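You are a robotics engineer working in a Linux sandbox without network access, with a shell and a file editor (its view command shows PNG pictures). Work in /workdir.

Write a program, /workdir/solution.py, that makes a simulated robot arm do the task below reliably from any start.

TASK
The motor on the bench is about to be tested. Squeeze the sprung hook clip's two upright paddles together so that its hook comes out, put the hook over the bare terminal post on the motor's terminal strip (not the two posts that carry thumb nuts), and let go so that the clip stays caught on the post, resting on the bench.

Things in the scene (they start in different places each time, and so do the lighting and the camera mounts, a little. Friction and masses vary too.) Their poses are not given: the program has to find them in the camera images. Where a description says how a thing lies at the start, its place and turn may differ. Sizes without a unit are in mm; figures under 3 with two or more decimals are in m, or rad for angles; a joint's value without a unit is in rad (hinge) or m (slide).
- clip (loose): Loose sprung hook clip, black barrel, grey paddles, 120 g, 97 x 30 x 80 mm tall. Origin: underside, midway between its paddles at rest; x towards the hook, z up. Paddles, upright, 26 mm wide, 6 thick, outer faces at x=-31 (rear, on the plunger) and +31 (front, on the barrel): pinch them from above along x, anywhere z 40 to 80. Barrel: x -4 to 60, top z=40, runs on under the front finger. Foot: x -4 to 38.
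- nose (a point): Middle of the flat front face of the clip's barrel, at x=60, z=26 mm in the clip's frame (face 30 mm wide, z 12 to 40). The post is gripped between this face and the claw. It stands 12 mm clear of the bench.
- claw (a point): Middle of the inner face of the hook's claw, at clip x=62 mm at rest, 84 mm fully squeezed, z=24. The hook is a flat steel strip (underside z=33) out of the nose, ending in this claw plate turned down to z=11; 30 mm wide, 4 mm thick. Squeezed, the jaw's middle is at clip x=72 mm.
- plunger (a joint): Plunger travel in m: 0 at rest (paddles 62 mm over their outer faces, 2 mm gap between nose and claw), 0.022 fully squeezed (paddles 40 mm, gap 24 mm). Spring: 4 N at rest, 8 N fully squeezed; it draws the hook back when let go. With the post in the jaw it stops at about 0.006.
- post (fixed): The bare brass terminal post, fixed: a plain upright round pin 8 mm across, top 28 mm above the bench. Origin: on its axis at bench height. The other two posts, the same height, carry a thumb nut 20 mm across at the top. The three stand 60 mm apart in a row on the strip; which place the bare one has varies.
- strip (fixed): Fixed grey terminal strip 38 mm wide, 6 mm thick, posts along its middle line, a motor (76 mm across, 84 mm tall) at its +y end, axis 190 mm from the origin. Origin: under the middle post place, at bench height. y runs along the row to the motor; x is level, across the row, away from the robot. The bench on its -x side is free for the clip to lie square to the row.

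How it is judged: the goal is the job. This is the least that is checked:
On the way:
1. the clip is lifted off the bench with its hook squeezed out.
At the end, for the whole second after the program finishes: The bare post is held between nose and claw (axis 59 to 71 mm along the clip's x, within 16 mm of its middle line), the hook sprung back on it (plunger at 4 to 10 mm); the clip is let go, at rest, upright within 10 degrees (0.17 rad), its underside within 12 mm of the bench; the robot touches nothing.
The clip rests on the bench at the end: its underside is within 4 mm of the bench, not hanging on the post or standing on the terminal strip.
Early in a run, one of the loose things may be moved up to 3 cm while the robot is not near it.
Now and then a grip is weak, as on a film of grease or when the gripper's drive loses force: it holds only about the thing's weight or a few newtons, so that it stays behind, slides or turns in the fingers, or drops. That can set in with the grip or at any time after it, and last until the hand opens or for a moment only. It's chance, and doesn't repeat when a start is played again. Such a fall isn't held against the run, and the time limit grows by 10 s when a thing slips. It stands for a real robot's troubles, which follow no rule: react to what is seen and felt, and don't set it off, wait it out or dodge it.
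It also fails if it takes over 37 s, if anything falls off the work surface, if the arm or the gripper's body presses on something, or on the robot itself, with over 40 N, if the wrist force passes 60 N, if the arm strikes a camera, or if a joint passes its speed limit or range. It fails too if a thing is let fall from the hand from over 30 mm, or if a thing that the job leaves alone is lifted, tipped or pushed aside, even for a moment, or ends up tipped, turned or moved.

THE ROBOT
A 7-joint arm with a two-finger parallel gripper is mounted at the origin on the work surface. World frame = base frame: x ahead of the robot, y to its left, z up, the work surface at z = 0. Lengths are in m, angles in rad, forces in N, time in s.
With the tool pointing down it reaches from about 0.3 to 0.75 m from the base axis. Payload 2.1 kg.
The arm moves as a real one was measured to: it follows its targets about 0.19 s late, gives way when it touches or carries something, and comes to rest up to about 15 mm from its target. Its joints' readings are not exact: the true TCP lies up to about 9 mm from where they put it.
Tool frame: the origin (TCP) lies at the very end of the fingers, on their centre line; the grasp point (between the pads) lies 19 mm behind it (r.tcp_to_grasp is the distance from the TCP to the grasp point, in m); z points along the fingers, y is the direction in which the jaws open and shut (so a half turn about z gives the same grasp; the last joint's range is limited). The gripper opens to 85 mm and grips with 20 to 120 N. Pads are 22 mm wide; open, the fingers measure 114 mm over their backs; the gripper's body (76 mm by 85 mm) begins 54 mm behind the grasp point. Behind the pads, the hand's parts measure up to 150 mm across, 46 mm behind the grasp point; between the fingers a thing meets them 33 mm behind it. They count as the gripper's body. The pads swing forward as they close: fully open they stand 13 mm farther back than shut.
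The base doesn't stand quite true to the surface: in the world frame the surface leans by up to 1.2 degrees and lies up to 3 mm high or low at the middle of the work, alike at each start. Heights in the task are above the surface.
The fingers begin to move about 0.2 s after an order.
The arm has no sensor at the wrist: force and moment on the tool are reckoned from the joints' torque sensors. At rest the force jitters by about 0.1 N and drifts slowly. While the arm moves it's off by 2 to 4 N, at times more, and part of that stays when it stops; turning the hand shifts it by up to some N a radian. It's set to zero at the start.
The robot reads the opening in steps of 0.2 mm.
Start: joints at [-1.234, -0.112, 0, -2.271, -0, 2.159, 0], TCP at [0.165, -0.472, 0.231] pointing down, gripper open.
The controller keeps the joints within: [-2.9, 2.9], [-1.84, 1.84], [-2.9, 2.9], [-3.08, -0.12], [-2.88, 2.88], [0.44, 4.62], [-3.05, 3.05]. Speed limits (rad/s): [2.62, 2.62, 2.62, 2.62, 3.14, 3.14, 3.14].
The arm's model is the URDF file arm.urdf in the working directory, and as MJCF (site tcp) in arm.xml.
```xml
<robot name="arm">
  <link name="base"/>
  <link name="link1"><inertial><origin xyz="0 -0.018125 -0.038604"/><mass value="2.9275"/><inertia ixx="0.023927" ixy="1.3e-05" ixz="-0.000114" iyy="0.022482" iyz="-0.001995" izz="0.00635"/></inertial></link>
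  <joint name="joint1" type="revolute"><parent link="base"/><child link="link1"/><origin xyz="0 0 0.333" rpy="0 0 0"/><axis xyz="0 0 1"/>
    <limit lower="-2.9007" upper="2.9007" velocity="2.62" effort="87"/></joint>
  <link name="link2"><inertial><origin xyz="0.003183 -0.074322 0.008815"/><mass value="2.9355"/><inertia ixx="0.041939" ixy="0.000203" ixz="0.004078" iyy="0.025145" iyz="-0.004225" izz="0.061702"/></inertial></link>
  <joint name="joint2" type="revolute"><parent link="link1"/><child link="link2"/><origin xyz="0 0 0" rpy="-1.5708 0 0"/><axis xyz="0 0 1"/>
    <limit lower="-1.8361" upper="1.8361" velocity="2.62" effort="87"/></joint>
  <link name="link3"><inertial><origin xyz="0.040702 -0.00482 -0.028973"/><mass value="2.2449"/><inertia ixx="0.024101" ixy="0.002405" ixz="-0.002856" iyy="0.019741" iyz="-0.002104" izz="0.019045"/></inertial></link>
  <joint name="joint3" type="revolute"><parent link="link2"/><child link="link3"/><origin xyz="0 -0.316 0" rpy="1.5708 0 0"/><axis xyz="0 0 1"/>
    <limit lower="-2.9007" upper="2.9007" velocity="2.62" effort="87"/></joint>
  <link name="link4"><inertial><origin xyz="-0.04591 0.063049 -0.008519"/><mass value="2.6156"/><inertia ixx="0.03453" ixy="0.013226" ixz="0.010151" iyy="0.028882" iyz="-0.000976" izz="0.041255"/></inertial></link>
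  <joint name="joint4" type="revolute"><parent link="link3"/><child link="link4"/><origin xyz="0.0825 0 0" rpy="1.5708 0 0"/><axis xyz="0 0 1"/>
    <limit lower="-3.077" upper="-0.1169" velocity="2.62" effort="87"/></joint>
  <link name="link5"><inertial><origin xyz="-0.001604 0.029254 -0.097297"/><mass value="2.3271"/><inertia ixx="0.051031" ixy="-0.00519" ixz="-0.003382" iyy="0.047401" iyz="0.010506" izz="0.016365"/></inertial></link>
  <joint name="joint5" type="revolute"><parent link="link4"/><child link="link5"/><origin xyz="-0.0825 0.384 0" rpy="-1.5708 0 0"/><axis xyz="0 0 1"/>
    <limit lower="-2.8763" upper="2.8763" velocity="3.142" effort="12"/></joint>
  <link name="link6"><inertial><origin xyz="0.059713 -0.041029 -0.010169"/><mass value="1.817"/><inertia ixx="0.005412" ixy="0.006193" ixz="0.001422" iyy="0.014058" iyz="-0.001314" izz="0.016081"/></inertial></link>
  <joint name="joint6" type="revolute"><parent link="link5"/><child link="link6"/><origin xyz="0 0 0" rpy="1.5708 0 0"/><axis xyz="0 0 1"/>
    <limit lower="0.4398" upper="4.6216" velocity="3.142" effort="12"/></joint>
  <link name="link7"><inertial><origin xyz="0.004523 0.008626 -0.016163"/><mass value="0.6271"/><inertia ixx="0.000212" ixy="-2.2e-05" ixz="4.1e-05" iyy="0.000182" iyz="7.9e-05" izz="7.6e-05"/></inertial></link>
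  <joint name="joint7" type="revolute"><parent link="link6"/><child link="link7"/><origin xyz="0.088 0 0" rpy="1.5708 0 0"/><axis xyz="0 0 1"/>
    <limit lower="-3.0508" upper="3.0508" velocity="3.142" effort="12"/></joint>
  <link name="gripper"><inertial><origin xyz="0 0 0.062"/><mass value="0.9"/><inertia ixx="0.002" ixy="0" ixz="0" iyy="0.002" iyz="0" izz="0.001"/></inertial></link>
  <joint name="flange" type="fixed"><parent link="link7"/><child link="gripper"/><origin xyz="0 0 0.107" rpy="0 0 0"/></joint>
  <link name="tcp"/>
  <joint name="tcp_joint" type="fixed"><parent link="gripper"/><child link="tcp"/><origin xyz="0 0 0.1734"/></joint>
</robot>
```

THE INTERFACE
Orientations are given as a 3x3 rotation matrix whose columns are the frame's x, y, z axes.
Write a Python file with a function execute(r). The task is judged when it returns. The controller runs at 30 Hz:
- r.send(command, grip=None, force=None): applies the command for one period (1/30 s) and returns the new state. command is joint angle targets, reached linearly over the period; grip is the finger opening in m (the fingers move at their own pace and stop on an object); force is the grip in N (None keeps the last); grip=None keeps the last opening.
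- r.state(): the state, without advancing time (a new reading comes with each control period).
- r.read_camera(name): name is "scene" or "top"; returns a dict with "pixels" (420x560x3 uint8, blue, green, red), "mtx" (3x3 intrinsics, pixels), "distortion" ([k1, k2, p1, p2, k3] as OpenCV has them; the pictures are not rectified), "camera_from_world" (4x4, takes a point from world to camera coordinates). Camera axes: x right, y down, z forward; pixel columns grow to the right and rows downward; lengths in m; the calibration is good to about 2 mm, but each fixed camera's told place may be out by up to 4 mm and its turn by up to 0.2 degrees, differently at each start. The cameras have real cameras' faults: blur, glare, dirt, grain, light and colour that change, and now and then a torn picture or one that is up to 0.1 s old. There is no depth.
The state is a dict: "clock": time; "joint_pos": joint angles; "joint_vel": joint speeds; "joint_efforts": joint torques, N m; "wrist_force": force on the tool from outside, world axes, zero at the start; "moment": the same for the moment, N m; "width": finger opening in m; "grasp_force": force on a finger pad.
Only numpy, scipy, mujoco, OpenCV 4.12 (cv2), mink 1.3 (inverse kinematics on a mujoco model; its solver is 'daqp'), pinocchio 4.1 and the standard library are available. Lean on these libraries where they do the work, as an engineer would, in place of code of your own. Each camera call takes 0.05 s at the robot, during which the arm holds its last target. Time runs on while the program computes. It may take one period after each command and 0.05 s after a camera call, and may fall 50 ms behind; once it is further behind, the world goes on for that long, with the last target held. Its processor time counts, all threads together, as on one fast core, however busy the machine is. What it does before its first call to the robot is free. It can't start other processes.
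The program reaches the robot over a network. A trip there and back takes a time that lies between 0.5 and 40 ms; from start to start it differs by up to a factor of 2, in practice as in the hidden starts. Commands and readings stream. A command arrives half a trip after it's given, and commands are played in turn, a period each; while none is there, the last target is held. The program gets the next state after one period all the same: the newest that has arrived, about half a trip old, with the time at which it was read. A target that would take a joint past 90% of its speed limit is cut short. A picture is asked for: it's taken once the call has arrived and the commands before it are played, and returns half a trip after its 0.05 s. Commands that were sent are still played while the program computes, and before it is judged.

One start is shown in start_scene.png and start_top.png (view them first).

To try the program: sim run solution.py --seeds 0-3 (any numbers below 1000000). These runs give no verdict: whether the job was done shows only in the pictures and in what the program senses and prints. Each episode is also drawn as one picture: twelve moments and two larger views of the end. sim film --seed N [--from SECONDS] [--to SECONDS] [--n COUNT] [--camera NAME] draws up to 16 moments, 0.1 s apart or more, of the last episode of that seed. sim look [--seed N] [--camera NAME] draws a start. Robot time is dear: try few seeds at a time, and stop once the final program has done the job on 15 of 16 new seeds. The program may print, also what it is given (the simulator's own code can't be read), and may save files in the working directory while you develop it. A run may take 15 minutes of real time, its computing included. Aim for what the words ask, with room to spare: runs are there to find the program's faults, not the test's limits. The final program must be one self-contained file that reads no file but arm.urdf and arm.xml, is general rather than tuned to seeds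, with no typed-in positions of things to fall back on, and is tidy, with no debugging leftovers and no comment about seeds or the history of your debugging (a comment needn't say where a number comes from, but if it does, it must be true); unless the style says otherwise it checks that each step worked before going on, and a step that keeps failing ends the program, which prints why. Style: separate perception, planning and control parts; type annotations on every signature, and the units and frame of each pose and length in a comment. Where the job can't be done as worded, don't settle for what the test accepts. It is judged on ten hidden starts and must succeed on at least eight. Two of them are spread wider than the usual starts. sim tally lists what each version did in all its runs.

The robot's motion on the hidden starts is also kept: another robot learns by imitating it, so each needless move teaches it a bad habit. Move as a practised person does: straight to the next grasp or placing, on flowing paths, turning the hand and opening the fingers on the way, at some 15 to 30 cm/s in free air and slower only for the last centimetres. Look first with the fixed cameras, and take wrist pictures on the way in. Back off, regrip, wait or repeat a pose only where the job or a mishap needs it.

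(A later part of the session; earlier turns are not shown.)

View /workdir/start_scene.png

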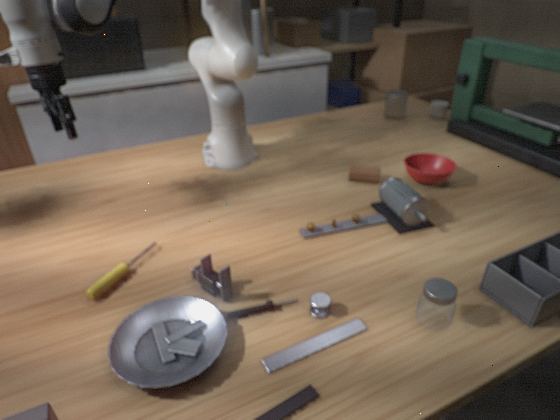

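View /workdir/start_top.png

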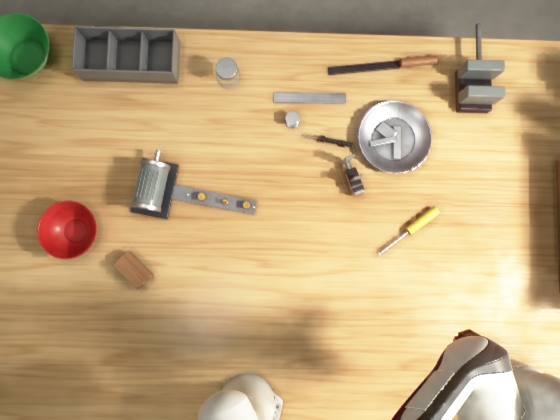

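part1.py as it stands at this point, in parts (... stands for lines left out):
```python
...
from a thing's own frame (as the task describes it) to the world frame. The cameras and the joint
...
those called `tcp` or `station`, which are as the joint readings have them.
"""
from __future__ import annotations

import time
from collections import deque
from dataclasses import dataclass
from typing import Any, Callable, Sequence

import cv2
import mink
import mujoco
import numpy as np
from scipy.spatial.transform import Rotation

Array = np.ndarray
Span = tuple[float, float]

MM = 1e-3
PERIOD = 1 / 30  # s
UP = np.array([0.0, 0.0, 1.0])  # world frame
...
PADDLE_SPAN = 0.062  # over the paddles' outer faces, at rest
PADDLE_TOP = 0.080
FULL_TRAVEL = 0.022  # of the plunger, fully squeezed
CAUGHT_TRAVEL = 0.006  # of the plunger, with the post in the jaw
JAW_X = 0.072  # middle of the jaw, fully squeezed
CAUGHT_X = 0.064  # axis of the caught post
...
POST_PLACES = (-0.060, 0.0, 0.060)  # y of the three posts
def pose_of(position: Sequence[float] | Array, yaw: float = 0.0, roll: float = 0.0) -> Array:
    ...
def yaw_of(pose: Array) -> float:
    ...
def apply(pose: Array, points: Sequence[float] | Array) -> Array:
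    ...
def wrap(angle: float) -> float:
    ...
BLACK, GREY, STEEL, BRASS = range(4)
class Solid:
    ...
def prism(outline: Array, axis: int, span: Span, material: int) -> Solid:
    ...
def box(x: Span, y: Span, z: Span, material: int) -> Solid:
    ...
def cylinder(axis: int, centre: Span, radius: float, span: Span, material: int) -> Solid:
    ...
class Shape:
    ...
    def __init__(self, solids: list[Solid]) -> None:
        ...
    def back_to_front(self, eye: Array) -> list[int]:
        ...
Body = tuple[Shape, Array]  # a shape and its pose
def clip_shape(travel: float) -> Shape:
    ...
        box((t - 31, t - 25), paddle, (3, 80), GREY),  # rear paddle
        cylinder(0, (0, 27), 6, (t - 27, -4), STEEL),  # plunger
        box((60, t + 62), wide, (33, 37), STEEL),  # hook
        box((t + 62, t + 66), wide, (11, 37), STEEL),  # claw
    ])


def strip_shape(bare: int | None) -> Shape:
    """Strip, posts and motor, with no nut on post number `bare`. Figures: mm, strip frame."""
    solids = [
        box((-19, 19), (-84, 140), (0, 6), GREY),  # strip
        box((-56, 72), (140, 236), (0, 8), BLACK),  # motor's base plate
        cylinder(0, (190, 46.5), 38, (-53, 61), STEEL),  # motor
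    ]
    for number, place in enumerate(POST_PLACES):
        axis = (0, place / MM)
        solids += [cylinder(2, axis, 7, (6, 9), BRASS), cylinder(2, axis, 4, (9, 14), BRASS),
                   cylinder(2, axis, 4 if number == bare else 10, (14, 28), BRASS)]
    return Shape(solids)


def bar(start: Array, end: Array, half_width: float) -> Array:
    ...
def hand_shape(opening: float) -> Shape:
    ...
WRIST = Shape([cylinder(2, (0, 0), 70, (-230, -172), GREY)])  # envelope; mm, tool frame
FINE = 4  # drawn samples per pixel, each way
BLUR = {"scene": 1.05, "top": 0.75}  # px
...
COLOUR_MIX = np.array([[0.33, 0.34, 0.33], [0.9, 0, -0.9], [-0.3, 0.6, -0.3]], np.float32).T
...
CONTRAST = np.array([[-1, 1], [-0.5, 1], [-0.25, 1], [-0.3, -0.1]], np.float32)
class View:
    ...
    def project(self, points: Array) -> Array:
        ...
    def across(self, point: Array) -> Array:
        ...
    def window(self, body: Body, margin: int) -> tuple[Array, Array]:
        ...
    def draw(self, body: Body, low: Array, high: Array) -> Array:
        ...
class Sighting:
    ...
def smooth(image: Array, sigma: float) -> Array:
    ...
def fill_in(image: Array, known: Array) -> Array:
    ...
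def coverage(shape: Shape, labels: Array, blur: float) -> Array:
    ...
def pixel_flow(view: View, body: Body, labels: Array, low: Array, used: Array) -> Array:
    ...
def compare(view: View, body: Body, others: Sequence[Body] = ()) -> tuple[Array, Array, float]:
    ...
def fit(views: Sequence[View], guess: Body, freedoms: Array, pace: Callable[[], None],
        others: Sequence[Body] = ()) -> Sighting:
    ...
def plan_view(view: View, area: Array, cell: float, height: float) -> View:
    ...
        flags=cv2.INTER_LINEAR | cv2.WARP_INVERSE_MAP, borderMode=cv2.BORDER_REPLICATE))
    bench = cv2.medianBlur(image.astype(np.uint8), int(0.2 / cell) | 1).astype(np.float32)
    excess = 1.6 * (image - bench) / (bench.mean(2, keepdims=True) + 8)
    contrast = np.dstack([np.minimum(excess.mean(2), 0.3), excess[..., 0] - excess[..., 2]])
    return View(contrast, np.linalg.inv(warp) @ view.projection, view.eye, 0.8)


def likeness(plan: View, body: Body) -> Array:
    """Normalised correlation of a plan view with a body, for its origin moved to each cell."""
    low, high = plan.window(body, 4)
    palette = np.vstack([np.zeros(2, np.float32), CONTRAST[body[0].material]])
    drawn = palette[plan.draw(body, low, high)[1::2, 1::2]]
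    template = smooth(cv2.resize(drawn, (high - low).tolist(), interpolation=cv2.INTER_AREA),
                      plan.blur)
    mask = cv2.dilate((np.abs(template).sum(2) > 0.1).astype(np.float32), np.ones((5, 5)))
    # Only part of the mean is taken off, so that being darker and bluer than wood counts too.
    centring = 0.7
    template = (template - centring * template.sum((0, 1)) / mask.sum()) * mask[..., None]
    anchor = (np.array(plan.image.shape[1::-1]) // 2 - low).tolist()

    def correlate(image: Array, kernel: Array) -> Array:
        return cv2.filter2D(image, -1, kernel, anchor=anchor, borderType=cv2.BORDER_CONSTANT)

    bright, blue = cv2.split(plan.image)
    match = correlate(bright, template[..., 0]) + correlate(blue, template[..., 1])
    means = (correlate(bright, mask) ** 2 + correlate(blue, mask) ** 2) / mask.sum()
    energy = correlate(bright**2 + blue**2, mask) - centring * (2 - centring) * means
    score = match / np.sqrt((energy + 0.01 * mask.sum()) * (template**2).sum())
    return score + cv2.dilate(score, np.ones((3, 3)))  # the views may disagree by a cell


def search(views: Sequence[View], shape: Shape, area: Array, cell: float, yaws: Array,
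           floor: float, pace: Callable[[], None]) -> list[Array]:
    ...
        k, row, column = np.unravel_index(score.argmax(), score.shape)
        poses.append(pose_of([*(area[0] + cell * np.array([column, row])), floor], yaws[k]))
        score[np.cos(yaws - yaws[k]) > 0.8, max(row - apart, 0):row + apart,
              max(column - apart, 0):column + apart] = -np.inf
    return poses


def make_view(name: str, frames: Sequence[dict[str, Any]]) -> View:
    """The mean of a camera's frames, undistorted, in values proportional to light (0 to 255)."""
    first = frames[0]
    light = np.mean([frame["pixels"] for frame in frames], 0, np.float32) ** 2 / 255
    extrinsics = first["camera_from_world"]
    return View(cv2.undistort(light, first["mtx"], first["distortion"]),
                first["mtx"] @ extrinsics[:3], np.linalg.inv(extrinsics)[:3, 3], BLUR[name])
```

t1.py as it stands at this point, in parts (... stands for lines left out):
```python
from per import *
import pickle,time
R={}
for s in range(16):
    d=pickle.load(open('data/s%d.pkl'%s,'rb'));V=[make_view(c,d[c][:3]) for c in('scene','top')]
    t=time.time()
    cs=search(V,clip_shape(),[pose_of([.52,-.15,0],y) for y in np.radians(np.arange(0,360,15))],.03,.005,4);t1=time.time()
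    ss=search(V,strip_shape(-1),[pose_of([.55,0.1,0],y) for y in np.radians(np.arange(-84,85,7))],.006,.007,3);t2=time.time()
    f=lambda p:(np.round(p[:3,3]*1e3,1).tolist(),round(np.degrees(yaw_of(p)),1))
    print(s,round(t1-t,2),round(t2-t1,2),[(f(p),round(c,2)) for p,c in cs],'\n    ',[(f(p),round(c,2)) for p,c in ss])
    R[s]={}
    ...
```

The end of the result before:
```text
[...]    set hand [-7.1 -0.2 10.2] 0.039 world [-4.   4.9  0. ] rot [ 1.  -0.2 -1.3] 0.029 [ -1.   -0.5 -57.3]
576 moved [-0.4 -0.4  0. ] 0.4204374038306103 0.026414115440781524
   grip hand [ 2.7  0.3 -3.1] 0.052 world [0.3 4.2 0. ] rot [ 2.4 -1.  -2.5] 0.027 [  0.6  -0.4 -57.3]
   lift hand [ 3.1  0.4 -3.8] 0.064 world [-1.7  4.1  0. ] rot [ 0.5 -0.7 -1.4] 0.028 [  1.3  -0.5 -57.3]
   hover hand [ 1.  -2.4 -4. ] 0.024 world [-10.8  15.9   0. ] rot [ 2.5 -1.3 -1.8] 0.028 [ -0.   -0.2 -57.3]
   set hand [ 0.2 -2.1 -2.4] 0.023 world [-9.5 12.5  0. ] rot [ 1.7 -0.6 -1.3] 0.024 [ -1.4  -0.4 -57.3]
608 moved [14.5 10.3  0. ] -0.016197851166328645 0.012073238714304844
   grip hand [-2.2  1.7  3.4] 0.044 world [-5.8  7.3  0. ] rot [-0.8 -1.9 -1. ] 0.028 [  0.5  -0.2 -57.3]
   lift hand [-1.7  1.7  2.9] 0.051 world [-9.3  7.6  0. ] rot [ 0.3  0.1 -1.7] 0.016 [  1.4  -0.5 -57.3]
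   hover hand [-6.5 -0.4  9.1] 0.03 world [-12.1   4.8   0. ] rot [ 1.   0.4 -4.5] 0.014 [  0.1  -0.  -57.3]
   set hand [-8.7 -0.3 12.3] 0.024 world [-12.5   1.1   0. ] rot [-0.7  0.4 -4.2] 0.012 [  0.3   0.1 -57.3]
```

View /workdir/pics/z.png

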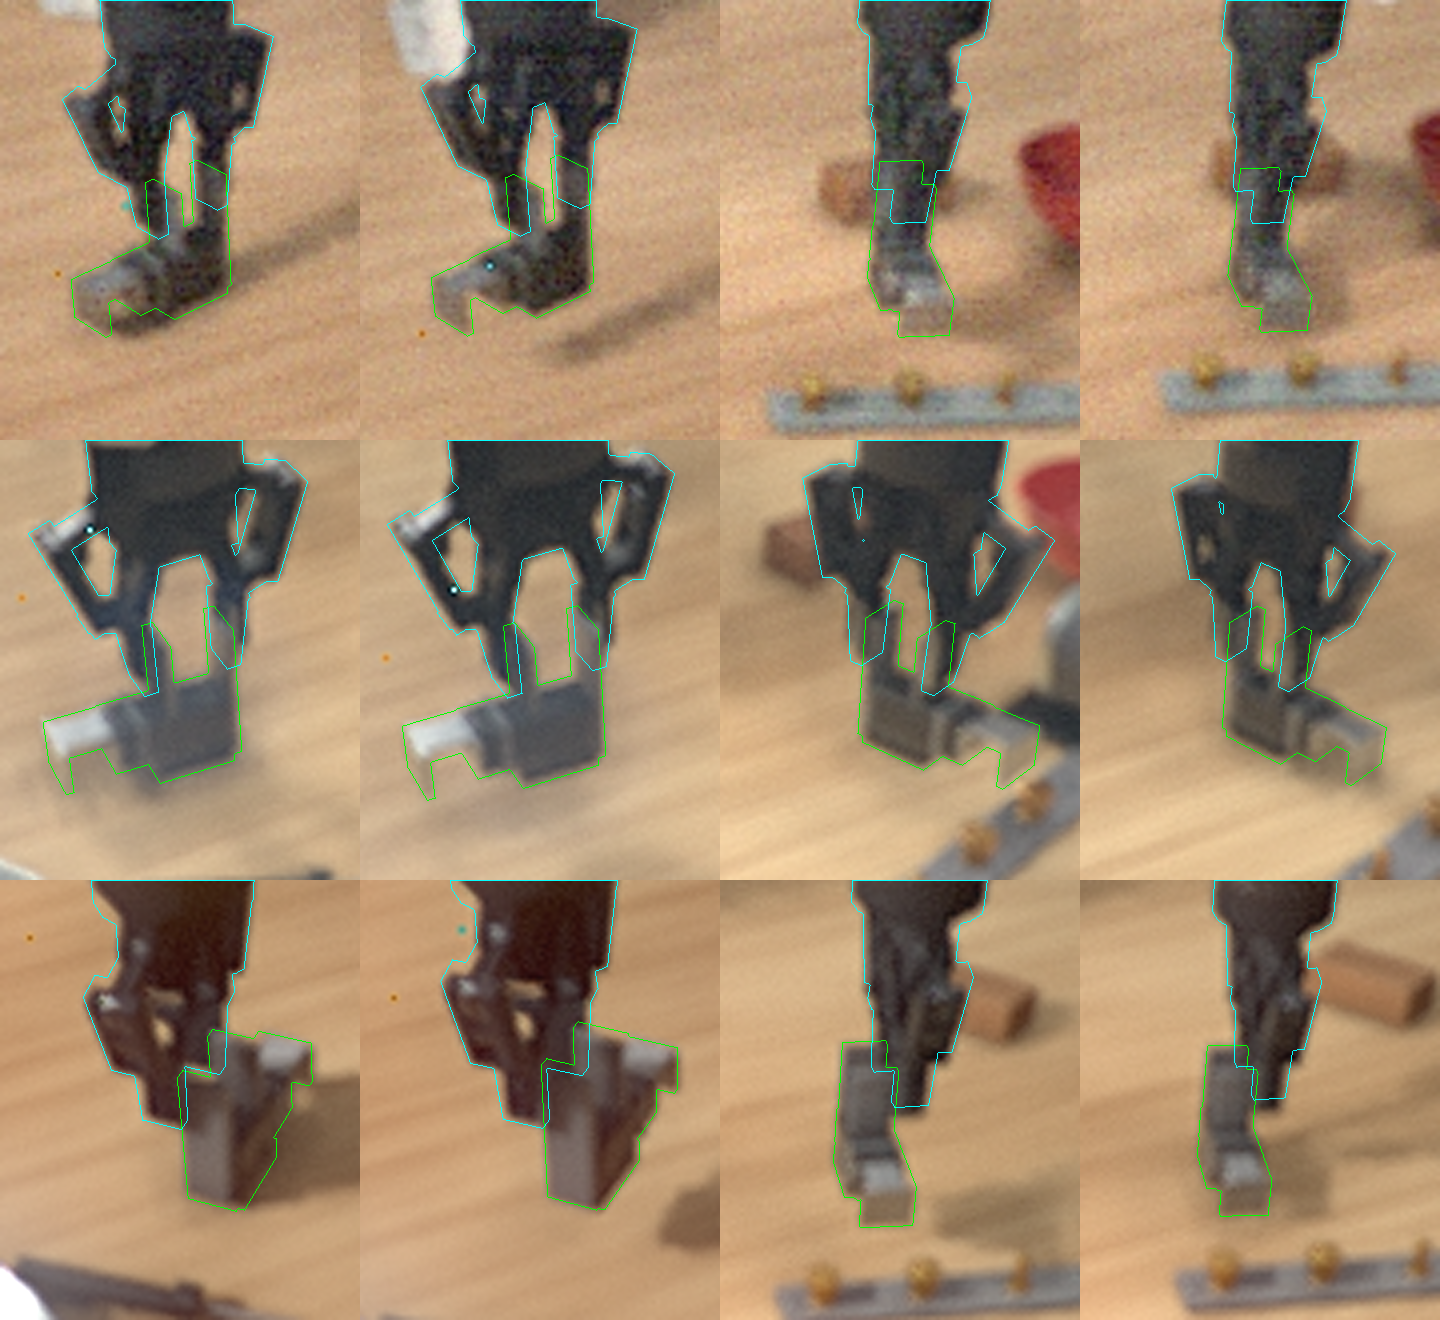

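```bash
cd /workdir; python3 - <<'E'
t=open('part1.py').read()
a=t.index("def strip_shape(");b=t.index("def bar(")
t=t[:a]+'''def strip_solids(bare: int | None) -> list[Solid]:
    """The strip and its posts, with no nut on post number `bare`. Figures: mm, strip frame."""
    solids = [box((-19, 19), (-84, 140), (0, 6), GREY)]
    for number, place in enumerate(POST_PLACES):
        axis = (0, place / MM)
        solids += [cylinder(2, axis, 7, (6, 9), BRASS), cylinder(2, axis, 4, (9, 14), BRASS),
                   cylinder(2, axis, 4 if number == bare else 10, (14, 28), BRASS)]
    return solids


def motor_solids() -> list[Solid]:
    """The motor on its base plate. Figures: mm, strip frame."""
    return [box((-56, 72), (140, 236), (0, 8), BLACK),
            cylinder(0, (190, 46.5), 38, (-53, 61), STEEL)]


'''+t[b:]
a=t.index("def likeness(");b=t.index("def make_view(")
t=t[:a]+'''def likenesses(plan: View, shape: Shape, poses: Sequence[Array]) -> Iterator[Array]:
    """For each pose at a plan view's middle: how well it correlates when moved to each cell."""
    size = plan.image.shape[:2]
    bright, blue, power = fft.rfft2([*cv2.split(plan.image), (plan.image**2).sum(2)])
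    palette = np.vstack([np.zeros(2, np.float32), CONTRAST[shape.material]])
    for pose in poses:
        low, high = plan.window((shape, pose), 4)
        drawn = palette[plan.draw((shape, pose), low, high)[1::2, 1::2]]
        template = smooth(cv2.resize(drawn, (high - low).tolist(), interpolation=cv2.INTER_AREA),
                          plan.blur)
        mask = cv2.dilate((np.abs(template).sum(2) > 0.1).astype(np.float32), np.ones((5, 5)))
        # Only part of the mean is taken off, so that being darker and bluer than wood counts too.
        centring, count = 0.7, mask.sum()
        template = (template - centring * template.sum((0, 1)) / count) * mask[..., None]
        kernels = fft.rfft2([*cv2.split(template), mask], size).conj()
        match, energy, *sums = fft.irfft2([bright * kernels[0] + blue * kernels[1],
                                           *(kernels[2] * [power, bright, blue])], size)
        energy -= centring * (2 - centring) * (sums[0] ** 2 + sums[1] ** 2) / count
        score = match / np.sqrt((energy + 0.01 * count) * (template**2).sum())
        score = np.roll(score, np.array(size) // 2 - low[::-1], (0, 1))
        yield score + cv2.dilate(score, np.ones((3, 3)))  # the views may disagree by a cell


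def search(views: Sequence[View], shape: Shape, areas: Sequence[Array], cell: float, yaws: Array,
           floor: float, pace: Callable[[], None]) -> list[Array]:
    """The four likeliest poses of an upright shape, best first.

    It stands at z = `floor` within one of the `areas`, tried in steps of `cell` (m, world frame).
    Each area must be small enough for the shape to look much the same all over it.
    """
    found, apart = [], int(0.03 / cell)
    for area in areas:
        middle = area[0] + np.round((area[1] - area[0]) / cell) // 2 * cell
        poses = [pose_of([*middle, floor], yaw) for yaw in yaws]
        scores = [0.0] * len(yaws)
        for view in views:
            plan = plan_view(view, area, cell, floor + np.median(shape.corners[:, 2]))
            for k, likeness in enumerate(likenesses(plan, shape, poses)):
                scores[k] += likeness
                pace()
        score = np.array(scores)
        for _ in range(4):
            k, row, column = np.unravel_index(score.argmax(), score.shape)
            place = area[0] + cell * np.array([column, row])
            found.append((score[k, row, column], pose_of([*place, floor], yaws[k])))
            score[np.cos(yaws - yaws[k]) > 0.8, max(row - apart, 0):row + apart,
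                  max(column - apart, 0):column + apart] = -np.inf
    return [pose for _, pose in sorted(found, key=lambda entry: -entry[0])[:4]]


'''+t[b:]
t=t.replace("Callable, Sequence","Callable, Iterator, Sequence").replace("from scipy.spatial","from scipy import fft\nfrom scipy.spatial")
open('part1.py','w').write(t)
E
cat > part2.py <<'E'


# ----------------------------------------------------------------------------------------------
# Perception: the things of this job
# ----------------------------------------------------------------------------------------------

# The bench within the arm's reach, whole and in overlapping parts: low and high (x, y), m, world.
BENCH = np.array([[0.2, -0.56], [0.9, 0.56]])
BENCH_PARTS = [np.array([[0.2, y - 0.24], [0.84, y + 0.24]]) for y in (-0.3, 0.0, 0.3)]
ALL_YAWS = np.radians(np.arange(0, 360, 15))
FORWARD_YAWS = np.radians(np.arange(-84, 85, 7))
CLEAR_FIT, WORST_FIT = 0.06, 0.2  # misfits: beyond doubt; the most that is believed
ON_LEVEL = np.diag([0.02, 0.02, 0, 0, 0, 0.3])  # freedoms of a thing that stands on the bench


class Mishap(Exception):
    """A step did not work; the message says why."""


@dataclass
class Post:
    """The bare post."""
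    pose: Array  # origin on its axis at bench height, axes as the strip's
    fixture: Body  # the strip, posts and motor


def triangulate(views: Sequence[View], guess: Body, pace: Callable[[], None],
                others: Sequence[Body] = ()) -> Sighting:
    """Fit an upright body in each view, and place it on the first view's line of sight.

    The hand is later steered by that view, so its calibration error drops out.
    """
    first, *rest = sightings = [fit([view], guess, ON_LEVEL, pace, others) for view in views]
    pose = first.pose.copy()
    per_rise = (pose[:3, 3] - views[0].eye) / (pose[2, 3] - views[0].eye[2])
    pull, stiffness = 0.0, 0.1
    for view, sighting in zip(views[1:], rest):
        if sighting.misfit < 2 * WORST_FIT:
            across = view.across(sighting.pose[:3, 3])
            lever = across @ per_rise
            pull += lever @ across @ (sighting.pose - first.pose)[:3, 3]
            stiffness += lever @ lever
    pose[:3, 3] += per_rise * pull / stiffness
    return Sighting(pose, float(np.exp(np.mean([np.log(s.misfit) for s in sightings]))))


def find_post(views: Sequence[View], pace: Callable[[], None]) -> Post:
    """Find the strip, and on it the post that has no thumb nut."""
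    whole = Shape(strip_solids(None) + motor_solids())
    guess = search(views, whole, [BENCH], 0.007, FORWARD_YAWS, 0.0, pace)[0]
    guess = fit(views, (whole, guess), np.diag([0.02, 0.02, 0.01, 0, 0, 0.3]), pace).pose
    motor = [(Shape(motor_solids()), guess)]  # too shiny to measure by
    shapes = [Shape(strip_solids(number)) for number in range(len(POST_PLACES))]
    misfits = [np.prod([compare(view, (shape, guess), motor)[2] for view in views])
               for shape in shapes]
    bare, runner_up = np.argsort(misfits)[:2]
    strip = triangulate(views, (shapes[bare], guess), pace, motor)
    if strip.misfit > 2 * WORST_FIT or misfits[runner_up] < 1.05 * misfits[bare]:
        raise Mishap("the bare post can't be made out")
    return Post(strip.pose @ pose_of([0, POST_PLACES[bare], 0]), (shapes[bare], strip.pose))


def find_clip(views: Sequence[View], areas: Sequence[Array], yaws: Array, floor: float,
              pace: Callable[[], None], others: Sequence[Body] = ()) -> Array:
    """Pose of the clip, standing free at z = `floor` in one of the `areas` (m, world frame)."""
    shape, best = clip_shape(0.0), Sighting(np.eye(4), np.inf)
    for guess in search(views, shape, areas, 0.005, yaws, floor, pace):
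        best = min(best, triangulate(views, (shape, guess), pace, others), key=lambda s: s.misfit)
        if best.misfit < CLEAR_FIT:
            break
    if best.misfit > WORST_FIT:
        raise Mishap("the clip is not seen standing on the bench")
    return best.pose


def area_round(point: Array, radius: float) -> Array:
    """Low and high (x, y) of a square round a point (m, world frame)."""
    return np.array([point[:2] - radius, point[:2] + radius])


class Tracker:
    """Kalman filter for where the cameras have the hand, and for how the clip sits in it.

    Its state: the seen TCP less the one read from the joints (m, world axes), then the clip's
    origin less the TCP (m, clip axes).
    """

    def __init__(self) -> None:
        self.mean = np.zeros(6)
        self.covariance = np.eye(6) * 0.005**2
        self.clip_axes = np.eye(3)  # tool frame

    def hand(self, tcp: Array) -> Array:
        """The hand's pose when the joints read `tcp`."""
        return pose_of(self.mean[:3]) @ tcp

    def clip(self, tcp: Array) -> Array:
        """The held clip's pose when the joints read `tcp`."""
        pose = self.hand(tcp)
        pose[:3, :3] = pose[:3, :3] @ self.clip_axes
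        return pose @ pose_of(self.mean[3:])

    def _update(self, rows: Array, surprise: Array, sigma: float) -> None:
        """Take in that `rows` times the state is `surprise` more than thought (m)."""
        spread = rows @ self.covariance @ rows.T + sigma**2 * np.eye(len(rows))
        gain = self.covariance @ rows.T @ np.linalg.inv(spread)
        self.mean = self.mean + gain @ surprise
        self.covariance = self.covariance - gain @ rows @ self.covariance

    def note_clip(self, tcp: Array, origin: Array, directions: Array, sigma: float) -> None:
        """Take in where the held clip's origin lies along some directions (m, world frame)."""
        clip = self.clip(tcp)
        self._update(directions @ np.c_[np.eye(3), clip[:3, :3]],
                     directions @ (origin - clip[:3, 3]), sigma)

    def note_grip(self, tcp: Array, clip: Array) -> None:
        """The fingers have centred the paddles of the clip, which stood at pose `clip`."""
        side = np.sign(tcp[:3, 1] @ clip[:3, 0])
        self.clip_axes = np.array([[0, side, 0], [side, 0, 0], [0, 0, -1]])
        self.mean[3:] = [-FULL_TRAVEL / 2, 0, 0]
        self.covariance[3:] = self.covariance[:, 3:] = 0
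        self.covariance[3:, 3:] = np.diag([0.001, 1, 1]) ** 2
        self.note_clip(tcp, clip[:3, 3], clip[:3, 1:3].T, 0.001)

    def note_travel(self) -> None:
        """The arm has changed its posture, and with that the error of its readings."""
        self.covariance[:3, :3] += np.diag([0.006, 0.006, 0.001]) ** 2

    def see_hand(self, view: View, tcp: Array, opening: float, clip: Body,
                 pace: Callable[[], None]) -> None:
        """Measure the hand, whose fingers are `opening` (m) apart, beside or on the clip."""
        hand = self.hand(tcp)
        across = np.c_[view.across(hand[:3, 3]), np.zeros((2, 3))]
        seen = fit([view], (hand_shape(opening), hand), 0.01 * across, pace, [(WRIST, hand), clip])
        if seen.misfit < WORST_FIT:
            self._update(across, across[:, :3] @ (seen.pose - hand)[:3, 3], 0.002)

    def see_clip(self, view: View, tcp: Array, opening: float, pace: Callable[[], None]) -> Array:
        """Measure the held clip, which may have slid or rolled in the fingers; returns its pose."""
        shape, clip = clip_shape(FULL_TRAVEL), self.clip(tcp)
        hand = [(hand_shape(opening), self.hand(tcp))]
        across = view.across(clip[:3, 3])
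        freedoms = block_diag(0.01 * across, np.diag([0.15, 0.015, 0.03]) @ clip[:3, :3].T)
        seen = Sighting(clip, np.inf)
        for slide in (0.0, 0.008, 0.016, 0.024, -0.008):  # m, down the paddles
            guess = (shape, clip @ pose_of(-slide * UP))
            seen = min(seen, fit([view], guess, freedoms, pace, hand), key=lambda s: s.misfit)
            if seen.misfit < CLEAR_FIT:
                break
        if seen.misfit > WORST_FIT:
            raise Mishap("the clip is not seen in the hand")
        if np.linalg.norm((seen.pose - clip)[:3, 3]) > 0.007:
            self.covariance[4:, 4:] += np.diag([0.004, 0.02]) ** 2
        self.note_clip(tcp, seen.pose[:3, 3], across, 0.0007)
        return seen.pose


# ----------------------------------------------------------------------------------------------
# Planning. A station is (x, y, z, yaw) of the TCP, tool pointing down: m and rad, world frame.
# ----------------------------------------------------------------------------------------------

# Heights above the bench (m).
LOOK_HEIGHT = 0.100  # of the TCP: the open fingers are clear of the paddles
GRIP_HEIGHT = 0.050  # of the TCP: the pads are on the paddles, clear of the barrel
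CARRY_HEIGHT = 0.040  # of the clip's underside: the foot clears the posts
ENTRY_HEIGHT = 0.025  # of the clip's underside: the claw is just over the post's top
PERCH_HEIGHT = 0.0165  # of the clip's underside, should nose or claw land on the post

TOP_SPEED = 0.29  # m/s
TOP_TURN = 1.7  # rad/s
WRIST_RANGE = 2.9  # rad either way that the last joint is planned within


def wrist_angle(place: Array, yaw: float) -> float:
    """The last joint's angle (rad) with the TCP at `place` (m) and `yaw` (rad), world frame."""
    return float(np.arctan2(place[1], place[0]) - yaw)


def choose_yaws(station: Array, clip: Array, post: Array) -> tuple[float, float]:
    """Tool yaws (rad) for gripping and for hooking that turn the hand least from `station`."""
    options = []
    for quarter in (np.pi / 2, -np.pi / 2):
        yaws, excess = [], 0.0
        for pose in (clip, post):
            angle = wrap(wrist_angle(pose[:3, 3], yaw_of(pose) + quarter))
            allowed = np.clip(angle, -WRIST_RANGE, WRIST_RANGE)
            yaws.append(wrist_angle(pose[:3, 3], allowed))
            excess += abs(angle - allowed)
        options.append((abs(yaws[0] - station[3]) + abs(yaws[1] - yaws[0]) + 100 * excess, *yaws))
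    return min(options)[1:]


def station_over_clip(clip: Array, height: float, yaw: float, tracker: Tracker) -> Array:
    """The station `height` (m) over the clip's origin, squared up to it from about `yaw` (rad)."""
    square = yaw + wrap(2 * (yaw_of(clip) + np.pi / 2 - yaw)) / 2
    return np.r_[clip[:3, 3] + height * UP - tracker.mean[:3], square]


def station_over_post(post: Array, height: float, yaw: float, tracker: Tracker) -> Array:
    """The station with the jaw's middle on the post's axis, the clip `height` (m) off the bench."""
    jaw = apply(tracker.clip(pose_of(np.zeros(3), yaw, np.pi)), [JAW_X, 0, 0])
    return np.r_[post[:3, 3] + height * UP - jaw, yaw]


def travel_time(change: Array) -> float:
    """Time (s) for a change of station in free air."""
    distance, turn = np.linalg.norm(change[:3]), abs(change[3])
    return max(1.5 * distance / TOP_SPEED, 1.5 * turn / TOP_TURN,
               2.8 * np.sqrt(distance), np.sqrt(turn), 0.5)


@dataclass
class Stroke:
    """A smooth change of station. Strokes that overlap in time add up to a flowing path."""
    change: Array
    start: float  # s
    duration: float  # s

    def done(self, now: float) -> Array:
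        """The part made at time `now`: a third of the time speeds up, a third slows down."""
        phase = min(max((now - self.start) / self.duration, 0.0), 1.0)
        edge = min(phase, 1 - phase)
        ramp = min(edge, 1 / 3)
        share = 0.75 * (ramp - np.sin(3 * np.pi * ramp) / (3 * np.pi)) + 1.5 * (edge - ramp)
        return self.change * (share if phase < 0.5 else 1 - share)


# ----------------------------------------------------------------------------------------------
# Control: the arm
# ----------------------------------------------------------------------------------------------

LEVEL, VERTICAL = np.array([1, 1, 0, 1]), np.array([0, 0, 1, 0])  # parts of a station
OPEN = 0.085  # m
GRIP_FORCE = 50.0  # N
LAG = 0.19  # s that the arm is meant to run behind its path
JOINT_LAG = np.array([0.172, 0.205, LAG, 0.228, LAG, 0.152, 0.205])  # s
JOINT_FRICTION = np.array([5, 13, 0, 13, 0, 23, 12]) * 1e-3  # rad of lead that gets a joint going
WORKING_JOINTS = [0, 1, 3, 5, 6]  # the other two stay still while the tool points down


class Arm:
    """Follows a path of strokes, making up for the joints' friction and sag."""

    def __init__(self, robot: Any, model: mujoco.MjModel) -> None:
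        self.robot = robot
        self.planned, self.measured = mink.Configuration(model), mink.Configuration(model)
        self.reach = mink.FrameTask("tcp", "site", position_cost=1.0, orientation_cost=0.5)
        self.elbow = mink.PostureTask(model, cost=[0, 0, 1, 0, 0, 0, 0])
        self.elbow.set_target(np.zeros(7))
        self.limits = model.jnt_range.T + [[0.02], [-0.02]]  # rad
        self.state = robot.state()
        self.command = self.state["joint_pos"].copy()  # rad
        self.opening = OPEN  # m, as ordered
        self.now = 0.0  # s along the path
        self.stepped = time.process_time()
        self.anchor()

    def tcp(self) -> Array:
        """The TCP's pose as the joints read."""
        self.measured.update(self.state["joint_pos"])
        return self.measured.get_transform_frame_to_world("tcp", "site").as_matrix()

    def anchor(self) -> None:
        """Start the path afresh from where the arm is, without a jump in the command."""
        tcp, joints = self.tcp(), self.state["joint_pos"]
        turned = joints[0] - joints[6]
        self.origin = np.r_[tcp[:3, 3], turned + wrap(yaw_of(tcp) - turned)]  # station
        self.strokes: list[Stroke] = []
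        self.planned.update(joints)
        wanted = self._solve(self.origin)
        self.history = deque([np.r_[self.state["clock"], wanted]], maxlen=12)
        self.slack = np.zeros(7)  # the way each joint was last driven, from -1 to 1
        self.trim = self.command - wanted  # rad

    def station(self) -> Array:
        """Where the path is now."""
        return sum((stroke.done(self.now) for stroke in self.strokes), self.origin)

    def goal(self) -> Array:
        """The station at which the path ends."""
        return sum((stroke.change for stroke in self.strokes), self.origin)

    def time_left(self) -> float:
        """Time (s) until the path ends."""
        return max([stroke.start + stroke.duration - self.now for stroke in self.strokes] + [0.0])

    def add(self, change: Array, duration: float, delay: float = 0.0) -> None:
        """Add a change of station to the path, to begin after `delay` (s)."""
        self.strokes.append(Stroke(change, self.now + delay, duration))

    def brake(self) -> None:
        """Replace the rest of the path by a smooth stop."""
        duration, here = 0.6, self.station()
        ahead = sum((stroke.done(self.now + PERIOD) for stroke in self.strokes), self.origin)
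        change = (ahead - here) / PERIOD * duration / 1.5
        self.origin, self.strokes = here - change / 2, []
        self.add(change, duration, -duration / 2)

    def _solve(self, station: Array) -> Array:
        """Joint angles (rad) for a station near the last one."""
        self.reach.set_target(mink.SE3.from_matrix(pose_of(station[:3], station[3], np.pi)))
        for _ in range(2):
            velocity = mink.solve_ik(self.planned, [self.reach, self.elbow], 1.0, "daqp", 1e-5)
            self.planned.integrate_inplace(velocity, 1.0)
        return self.planned.q.copy()

    def hold(self) -> None:
        """Send the present command for one period."""
        self.state = self.robot.send(self.command, grip=self.opening, force=GRIP_FORCE)
        self.stepped = time.process_time()

    def error(self) -> Array:
        """Turns of the working joints (rad) that would put the TCP back on its path."""
        times, *angles = np.array(self.history).T
        due = np.array([np.interp(self.state["clock"] - LAG, times, angle) for angle in angles])
        jacobian = self.planned.get_frame_jacobian("tcp", "site") * np.repeat([1, 0.1], 3)[:, None]
        error = np.zeros(7)
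        error[WORKING_JOINTS] = np.linalg.lstsq(
            jacobian[:, WORKING_JOINTS], jacobian @ (due - self.state["joint_pos"]), rcond=None)[0]
        return np.clip(error, -0.03, 0.03)

    def step(self) -> None:
        """Follow the path for one period."""
        self.now += PERIOD
        self.state = self.robot.state()
        wanted, error = self._solve(self.station()), self.error()
        advance = wanted - self.history[-1][1:]
        self.slack = np.clip(self.slack + np.clip(advance / 0.001, -0.4, 0.4), -1, 1)
        self.trim = np.clip(self.trim + 3.5 * PERIOD * error, -0.06, 0.06)
        lead = (JOINT_LAG - LAG) * advance / PERIOD + JOINT_FRICTION * self.slack
        self.command = np.clip(wanted + lead + self.trim + 0.7 * error, *self.limits)
        self.hold()
        self.history.append(np.r_[self.state["clock"], wanted])

    def pace(self) -> None:
        """Keep a moving arm going while the program computes."""
        if self.time_left() > 0 and time.process_time() - self.stepped > PERIOD / 2:
            self.step()

    def run(self, until: Callable[[], bool] = lambda: False, early: float = 0.0) -> bool:
        """Follow the path up to `early` (s) before its end; True if `until` stopped it sooner."""
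        while self.time_left() > early:
            self.step()
            if until():
                return True
        return False

    def feeler(self, force: float) -> Callable[[], bool]:
        """A test for whether the upward force on the tool has lately risen by `force` (N)."""
        recent = deque([self.state["wrist_force"][2]], maxlen=24)

        def touched() -> bool:
            recent.append(self.state["wrist_force"][2])
            return min(recent[-1], recent[-2]) - np.median(recent) > force

        return touched

    def look(self, name: str, count: int = 2) -> View:
        """Take `count` pictures with a camera."""
        frames = [self.robot.read_camera(name) for _ in range(count)]
        self.state = self.robot.state()
        return make_view(name, frames)


# ----------------------------------------------------------------------------------------------
# Control: the job
# ----------------------------------------------------------------------------------------------

TRIES = 4


class Job:
    """The steps of the job. Each checks its outcome and raises Mishap if it did not work."""

    def __init__(self, arm: Arm) -> None:
        """Survey the bench with both cameras."""
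        self.arm, self.tracker = arm, Tracker()
        self.home = arm.station()  # out of both cameras' way
        views = [arm.look("scene"), arm.look("top")]
        self.post = find_post(views, arm.pace)
        self.clip = find_clip(views, BENCH_PARTS, ALL_YAWS, self.post.pose[2, 3], arm.pace)
        self.hook_yaw = 0.0  # rad, of the tool at the post

    def hand_bodies(self) -> list[Body]:
        """The hand and wrist as they are now."""
        hand = self.tracker.hand(self.arm.tcp())
        return [(hand_shape(self.arm.state["width"]), hand), (WRIST, hand)]

    def grip_lost(self) -> bool:
        """Whether the fingers' opening is other than that of the fully squeezed paddles."""
        return abs(self.arm.state["width"] - (PADDLE_SPAN - FULL_TRAVEL)) > 0.005

    def check_grip(self) -> None:
        """Make sure that the clip is held with its hook out."""
        if self.grip_lost():
            raise Mishap(f"the grip failed (fingers {self.arm.state['width'] / MM:.0f} mm apart)")

    def approach(self) -> None:
        """Go over the clip, and see where it and the hand are by then."""
        arm = self.arm
        yaw, self.hook_yaw = choose_yaws(arm.goal(), self.clip, self.post.pose)
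        change = station_over_clip(self.clip, LOOK_HEIGHT, yaw, self.tracker) - arm.goal()
        arm.add(change * LEVEL, travel_time(change))
        arm.add(change * VERTICAL, travel_time(change), 0.2)
        arm.run()
        view = arm.look("scene")
        self.clip = find_clip([view], [area_round(self.clip[:3, 3], 0.15)],
                              yaw_of(self.clip) + np.radians([-15, 0, 15]), self.clip[2, 3],
                              arm.pace, self.hand_bodies())
        self.tracker.see_hand(view, arm.tcp(), arm.state["width"], (clip_shape(0.0), self.clip),
                              arm.pace)

    def grip(self) -> None:
        """Lower the fingers round the paddles and squeeze the hook out."""
        arm = self.arm
        change = station_over_clip(self.clip, GRIP_HEIGHT, arm.goal()[3], self.tracker) - arm.goal()
        arm.add(change * LEVEL, 0.6)
        arm.add(change * VERTICAL, 0.9, 10 * np.linalg.norm(change[:2]))
        if arm.run(arm.feeler(8.0)):
            arm.anchor()
            raise Mishap("a finger met something on its way down to the paddles")
        arm.opening = 0.0
        for _ in range(round(1.2 / PERIOD)):
            arm.hold()
            if not self.grip_lost() and arm.state["grasp_force"] > 0.8 * GRIP_FORCE:
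                break
        arm.anchor()
        self.tracker.note_grip(arm.tcp(), self.clip)
        self.check_grip()

    def carry(self) -> None:
        """Lift the clip and bring its jaw over the post."""
        arm = self.arm
        arm.add(CARRY_HEIGHT * VERTICAL, 0.6)
        goal = station_over_post(self.post.pose, CARRY_HEIGHT, self.hook_yaw, self.tracker)
        change = goal - arm.goal()
        arm.add(change, travel_time(change), 0.35)
        arm.add(-0.005 * VERTICAL, 0.5, arm.time_left() - 0.3)
        arm.run(self.grip_lost)
        self.tracker.note_travel()
        self.check_grip()

    def sight_held_clip(self) -> tuple[View, Array]:
        """Measure the hand and the clip in it; returns the view and the clip's pose there."""
        arm, tracker = self.arm, self.tracker
        view = arm.look("scene")
        self.check_grip()
        tcp, opening = arm.tcp(), arm.state["width"]
        tracker.see_hand(view, tcp, opening, (clip_shape(FULL_TRAVEL), tracker.clip(tcp)), arm.pace)
        return view, tracker.see_clip(view, tcp, opening, arm.pace)

    def lower(self) -> float:
        """Lower the clip until it touches; returns its height (m) over the bench by the post."""
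        arm = self.arm
        bench = station_over_post(self.post.pose, 0.0, self.hook_yaw, self.tracker)[2]
        depth = arm.goal()[2] - bench + 0.018
        arm.add(-depth * VERTICAL, depth / 0.03)
        touched = arm.feeler(4.0)
        arm.run(lambda: touched() or self.grip_lost())
        arm.anchor()
        return float(arm.tcp()[2, 3] - bench)

    def hook(self) -> None:
        """Line the jaw up with the post and lower the clip onto the bench."""
        arm, post = self.arm, self.post.pose
        self.sight_held_clip()
        for _ in range(TRIES):
            entry = station_over_post(post, ENTRY_HEIGHT, self.hook_yaw, self.tracker)
            arm.add(entry - arm.goal(), 0.6)
            arm.run(self.grip_lost, early=0.25)
            self.check_grip()
            if self.lower() < PERCH_HEIGHT / 2:
                return
            # Stopped high: on the post's top, or on the bench after sliding down in the fingers.
            view, seen = self.sight_held_clip()
            sight = seen[:3, 3] - view.eye
            seen[:3, 3] += sight * (post[2, 3] - seen[2, 3]) / sight[2]
            miss = apply(np.linalg.inv(seen), post[:3, 3])[:2] - [JAW_X, 0]
            if np.abs(miss).max() < 0.008:
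                return
            self.tracker.note_clip(arm.tcp(), post[:3, 3] + PERCH_HEIGHT * UP, UP[None], 0.0005)
            arm.add((ENTRY_HEIGHT - PERCH_HEIGHT) * VERTICAL, 0.4)
            arm.run()
        raise Mishap("the hook keeps landing on top of the post")

    def let_go(self) -> None:
        """Ease the paddles apart, open the fingers and rise clear of the clip."""
        arm = self.arm
        for opening in np.arange(arm.state["width"], PADDLE_SPAN, 0.07 * PERIOD):
            arm.opening = opening
            arm.hold()
        arm.opening = OPEN
        for _ in range(round(1.0 / PERIOD)):
            arm.hold()
            if arm.state["width"] > PADDLE_SPAN + 0.003:
                break
        arm.anchor()
        height = self.tracker.hand(arm.tcp())[2, 3] - self.post.pose[2, 3]
        arm.add((LOOK_HEIGHT + 0.015 - height) * VERTICAL, 0.7)
        arm.run()

    def verify(self) -> None:
        """See that the clip stands on the bench with the post between its nose and claw."""
        arm, post = self.arm, self.post.pose
        view = arm.look("scene")
        guess = self.tracker.clip(arm.tcp()) @ pose_of([JAW_X - CAUGHT_X, 0, 0])
        guess = pose_of([*guess[:2, 3], post[2, 3]], yaw_of(guess))
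        seen = fit([view], (clip_shape(CAUGHT_TRAVEL), guess), ON_LEVEL, arm.pace,
                   self.hand_bodies())
        x, y, _ = apply(np.linalg.inv(seen.pose), post[:3, 3])
        where = f"post seen at x = {x / MM:.1f} mm, y = {y / MM:.1f} mm in the clip's frame"
        if seen.misfit > WORST_FIT or abs(x - CAUGHT_X) > 0.008 or abs(y) > 0.015:
            raise Mishap(f"the clip is not caught ({where}, misfit {seen.misfit:.2f})")
        print(f"Done: {where}.")

    def recover(self) -> None:
        """After a mishap: put down what is still held, and find the clip again."""
        arm = self.arm
        arm.brake()
        arm.run()
        self.let_go()
        view = arm.look("scene")
        self.clip = find_clip([view], [area_round(arm.goal(), 0.25)], ALL_YAWS, self.clip[2, 3],
                              arm.pace, self.hand_bodies())


def execute(r: Any) -> None:
    """Do the job with robot `r`."""
    cv2.setNumThreads(1)
    job = Job(Arm(r, mujoco.MjModel.from_xml_path("arm.xml")))
    for _ in range(TRIES):
        try:
            for step in (job.approach, job.grip, job.carry, job.hook, job.let_go, job.verify):
                step()
            return
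        except Mishap as mishap:
            print(f"At {job.arm.state['clock']:.1f} s: {mishap}.")
            job.recover()
E
cat > devtail.py <<'E'


# ---- development recorder (not part of the solution) ----
import pickle as _pk, traceback as _tb
_exec=execute
def execute(r):
    np.set_printoptions(suppress=True,precision=1,linewidth=200)
    L=[];F=[];EV=[];J=[None];FITS=[];ph=['start']
    class R:
        def state(s): return r.state()
        def send(s,q,grip=None,force=None):
            grip,force=_inject(ph[0],r.state()['clock']-(EV[-1][1] if EV else 0),grip,force)
            st=r.send(q,grip=grip,force=force);L.append((ph[0],np.array(q),grip,st,J[0].arm.station() if J[0] else None));return st
        def read_camera(s,n):
            f=r.read_camera(n);F.append((ph[0],n,f,r.state()));return f
    def wrapm(n):
        f=getattr(Job,n);f=getattr(f,'orig',f)
        def g(self,*a,**k):
            J[0]=self;old=ph[0];ph[0]=n;EV.append((n,r.state()['clock'],self.tracker.mean.copy(),self.clip.copy(),self.arm.tcp()))
            if n=='let_go' and EXTRA: R().read_camera('scene')
            o=f(self,*a,**k)
            print('%5.2f %-15s'%(r.state()['clock'],n),self.tracker.mean*1e3,'off goal',(self.arm.tcp()[:3,3]-self.arm.goal()[:3])*1e3,'%.1f'%(o*1e3) if isinstance(o,float) else '',[round(x[2],3) for x in FITS if x[0]==len(EV)])
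            ph[0]=old;return o
        g.orig=f;setattr(Job,n,g)
    for n in('approach','grip','carry','sight_held_clip','lower','let_go','verify','recover'):wrapm(n)
    global fit
    f0=getattr(fit,'orig',fit)
    def fit(views,guess,*a):
        s=f0(views,guess,*a);FITS.append((len(EV),s.pose,s.misfit,guess[1],len(guess[0].corners)));return s
    fit.orig=f0
    try:_exec(R())
    except Exception:print(_tb.format_exc())
    finally:
        n='data/run_%d.pkl'%time.time_ns();print(n,[round(x[2],3) for x in FITS if x[0]==0])
        post=getattr(J[0].post,'pose',J[0].post) if J[0] else None
        _pk.dump(dict(L=L,F=F,EV=EV,FITS=FITS,post=post),open(n,'wb'))
EXTRA=True
def _inject(ph,t,grip,force): return grip,force
E
cat > go.sh <<'E'
#!/bin/bash
# usage: go.sh seeds [extra dev file]
cat part1.py part2.py > solution.py; cat solution.py devtail.py $2 > dev.py
sim run dev.py --seeds $1 > log.txt; sed 's/peaks (forces.*limit)//' log.txt
python3 - "$2" <<'P'
import re,os,sys
for s,f in re.findall(r'seed (\d+): .*?(data/run_\d+.pkl)',open('log.txt').read(),re.S): os.rename(f,'data/%s%s.pkl'%('i' if sys.argv[1] else 'r',s))
P
E
chmod +x go.sh; sed -i 's/^from scipy import fft/from scipy import fft\nfrom scipy.linalg import block_diag/' part1.py; cat part1.py part2.py > solution.py
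cat > t9.py <<'E'
from solution import *
import solution as S,pickle
cv2.setNumThreads(1);np.set_printoptions(suppress=True,linewidth=220,precision=1)
M=[];f0=S.fit
def f(*a):
    s=f0(*a);M.append(round(s.misfit,2));return s
S.fit=f
for s in range(16):
    d=pickle.load(open('data/s%d.pkl'%s,'rb'));V=[make_view(c,d[c][:2]) for c in('scene','top')];t=time.time();M.clear()
    p=find_post(V,lambda:0);t1=time.time();c=find_clip(V,BENCH_PARTS,ALL_YAWS,p.pose[2,3],lambda:0)
    print(s,round(t1-t,2),round(time.time()-t1,2),c[:3,3]*1e3,p.fixture[1][:3,3]*1e3,p.pose[:3,3]*1e3,M)
E
OMP_NUM_THREADS=1 python3 t9.py
```

```text
0 0.17 0.14 [ 433.2 -146.2    2.3] [578.6 153.1  -1.7] [603.7 207.6  -1.7] [0.06, 0.02, 0.08, 0.03, 0.05]
1 0.21 0.14 [ 575.3 -175.1   -6.9] [678.4 147.5 -11.8] [694.9  89.8 -11.8] [0.04, 0.01, 0.03, 0.02, 0.09]
2 0.18 0.15 [ 608.  -180.7    2.5] [575.6 106.4   0.9] [596.8 162.5   0.9] [0.06, 0.01, 0.03, 0.01, 0.03]
3 0.2 0.15 [ 593.9 -193.    -1.5] [581.9 118.5  -5.4] [609.1  65.   -5.4] [0.08, 0.02, 0.05, 0.01, 0.03]
4 0.19 0.15 [550.5 -98.    2.2] [601.   73.5  -0.8] [601.   73.5  -0.8] [0.09, 0.03, 0.09, 0.02, 0.03]
5 0.2 0.15 [ 518.3 -127.1   -1.3] [591.5 191.4  -4.7] [591.5 191.4  -4.7] [0.16, 0.04, 0.07, 0.07, 0.04]
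6 0.14 0.15 [ 503.9 -100.7    1.7] [584.3 -55.   -0.7] [584.3 -55.   -0.7] [0.07, 0.01, 0.05, 0.01, 0.09]
7 0.21 0.15 [ 504.4 -133.3    1.3] [657.8  45.3  -3.3] [657.8  45.3  -3.3] [0.05, 0.02, 0.05, 0.01, 0.02]
8 0.24 0.14 [595.4 -82.4  -6.2] [574.8 157.7 -10.3] [550.5 212.5 -10.3] [0.18, 0.02, 0.04, 0.02, 0.02]
9 0.15 0.14 [ 524.9 -169.7    2.6] [559.9 179.6  -1.5] [559.9 179.6  -1.5] [0.07, 0.05, 0.12, 0.04, 0.07]
10 0.18 0.14 [ 510.3 -257.5   -1.4] [585.6  99.2  -5.5] [615.3 151.3  -5.5] [0.07, 0.02, 0.05, 0.01, 0.03]
11 0.21 0.15 [ 492.1 -228.2   -4.1] [580.   77.4  -8. ] [623.4 118.8  -8. ] [0.05, 0.02, 0.13, 0.01, 0.07]
12 0.28 0.15 [ 462.8 -302.    -3.5] [686.5 195.5 -12.9] [686.5 195.5 -12.9] [0.11, 0.03, 0.08, 0.01, 0.07]
13 0.17 0.17 [ 472.9 -153.4    1.9] [563.3 146.6  -4.4] [557.4 206.3  -4.4] [0.12, 0.02, 0.05, 0.03, 0.04]
14 0.24 0.15 [ 560.4 -261.9    1.9] [568.  161.6  -3.5] [599.8 110.7  -3.5] [0.12, 0.09, 0.17, 0.02, 0.03]
15 0.16 0.15 [ 471.3 -217.9   -0.4] [514.7 157.9  -4.9] [536.1 213.9  -4.9] [0.08, 0.02, 0.06, 0.02, 0.1]
```

```bash
cd /workdir; ./go.sh 0-3
```

```text
seed 0: ran (11.83 s, 0.37 s of it while the program computed)
  : {'wrist_N': 12.23, 'joint_speed': 0.26}
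  printed:
     3.17 approach        [-1.   0.4  2.   0.   0.   0. ] off goal [ 1.5  0.  -0.6]  [0.034, 0.027]
     4.64 grip            [ -1.    0.4   2.  -11.   -7.5 -53.2] off goal [0. 0. 0.]  []
     7.31 carry           [ -1.    0.4   2.  -11.   -7.5 -53.2] off goal [3.1 1.1 1.5]  []
     7.41 sight_held_clip [ -7.8   3.5   1.3 -10.9  -0.3 -52.1] off goal [3.2 1.1 1.5]  [0.031, 0.02]
     9.01 lower           [ -7.8   3.5   1.3 -10.9  -0.3 -52.1] off goal [0. 0. 0.] 0.6 []
    10.43 let_go          [ -7.8   3.5   1.3 -10.9  -0.3 -52.1] off goal [8.7 2.1 4.4]  []
    Done: post seen at x = 64.2 mm, y = -1.2 mm in the clip's frame.
    10.53 verify          [ -7.8   3.5   1.3 -10.9  -0.3 -52.1] off goal [ 2.7 -0.4 10.8]  [0.024]
    data/run_1799215890337780281.pkl [0.061, 0.026, 0.076, 0.034, 0.051]
seed 1: ran (11.79 s, 0.66 s of it while the program computed)
  : {'wrist_N': 8.55, 'joint_speed': 0.43}
  printed:
     3.67 approach        [ 2.5  0.7 -2.9  0.   0.   0. ] off goal [ 0.7 -0.8 -0.1]  [0.027, 0.059]
     5.14 grip            [  2.5   0.7  -2.9 -11.   -6.1 -52.7] off goal [0. 0. 0.]  []
     7.34 carry           [  2.5   0.7  -2.9 -11.   -6.1 -52.7] off goal [2.5 1.5 1.6]  []
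     7.62 sight_held_clip [ -2.4   8.   -7.1 -10.3   8.8 -39.7] off goal [ 3.3 -2.9  1.9]  [0.02, 0.229, 0.247, 0.252, 0.235, 0.035]
     8.82 lower           [ -2.4   8.   -7.1 -10.3   8.8 -39.7] off goal [0. 0. 0.] 11.7 []
     8.97 sight_held_clip [ -1.3   4.6  -5.6 -10.1   7.7 -41.1] off goal [ 0.1  0.  -0.2]  [0.056, 0.033]
    10.39 let_go          [ -1.3   4.6  -5.6 -10.1   7.7 -41.1] off goal [7.4 0.6 4.8]  []
    Done: post seen at x = 66.0 mm, y = -3.4 mm in the clip's frame.
    10.49 verify          [ -1.3   4.6  -5.6 -10.1   7.7 -41.1] off goal [ 2.5  0.2 10.1]  [0.016]
    data/run_1799215890914901194.pkl [0.042, 0.014, 0.03, 0.02, 0.091]
seed 2: ran (12.72 s, 0.42 s of it while the program computed)
  : {'wrist_N': 11.18, 'joint_speed': 0.67}
  printed:
     3.72 approach        [-1.8  2.2  3.4  0.   0.   0. ] off goal [ 1.3 -0.8 -0.4]  [0.012, 0.052]
     5.38 grip            [ -1.8   2.2   3.4 -11.    6.4 -59.6] off goal [0. 0. 0.]  []
     8.28 carry           [ -1.8   2.2   3.4 -11.    6.4 -59.6] off goal [-2.6 -1.2 -0.1]  []
     8.43 sight_held_clip [-13.9   7.1   2.2 -11.2   5.5 -57.6] off goal [-2.7 -1.2 -3.4]  [0.041, 0.017]
     9.90 lower           [-13.9   7.1   2.2 -11.2   5.5 -57.6] off goal [0. 0. 0.] -2.5 []
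    11.32 let_go          [-13.9   7.1   2.2 -11.2   5.5 -57.6] off goal [ 5.5  0.1 -0.4]  []
    Done: post seen at x = 64.6 mm, y = 9.5 mm in the clip's frame.
    11.43 verify          [-13.9   7.1   2.2 -11.2   5.5 -57.6] off goal [ 2.5 -0.8  6.4]  [0.012]
    data/run_1799215890256882753.pkl [0.068, 0.014, 0.029, 0.011, 0.031]
seed 3: ran (11.65 s, 0.34 s of it while the program computed)
  : {'wrist_N': 9.48, 'joint_speed': 0.67}
  printed:
     3.58 approach        [-0.4  1.4  1.2  0.   0.   0. ] off goal [ 1.1 -0.7 -1.6]  [0.013, 0.05]
     5.28 grip            [ -0.4   1.4   1.2 -11.    5.2 -57.2] off goal [0. 0. 0.]  []
     7.42 carry           [ -0.4   1.4   1.2 -11.    5.2 -57.2] off goal [-7.9  1.3 -3.2]  []
     7.53 sight_held_clip [ -1.    0.6   0.6 -11.1   4.5 -47.2] off goal [-7.  -2.7 -4.8]  [0.031, 0.027]
     8.72 lower           [ -1.    0.6   0.6 -11.1   4.5 -47.2] off goal [0. 0. 0.] 11.1 []
     8.82 sight_held_clip [ -0.1  -1.5   0.8 -11.1   4.1 -47.6] off goal [1.3 0.1 0.1]  [0.042, 0.033]
    10.24 let_go          [ -0.1  -1.5   0.8 -11.1   4.1 -47.6] off goal [ 6.1  0.4 -0.3]  []
    Done: post seen at x = 66.3 mm, y = -2.4 mm in the clip's frame.
    10.35 verify          [ -0.1  -1.5   0.8 -11.1   4.1 -47.6] off goal [1.3 0.1 5.4]  [0.032]
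    data/run_1799215891211700746.pkl [0.081, 0.021, 0.053, 0.013, 0.028]
seed 0 drawn, picture: /workdir/pics/film_23_0.png
seed 1 drawn, picture: /workdir/pics/film_23_1.png
seed 2 drawn, picture: /workdir/pics/film_23_2.png
seed 3 drawn, picture: /workdir/pics/film_23_3.png
4 run
```

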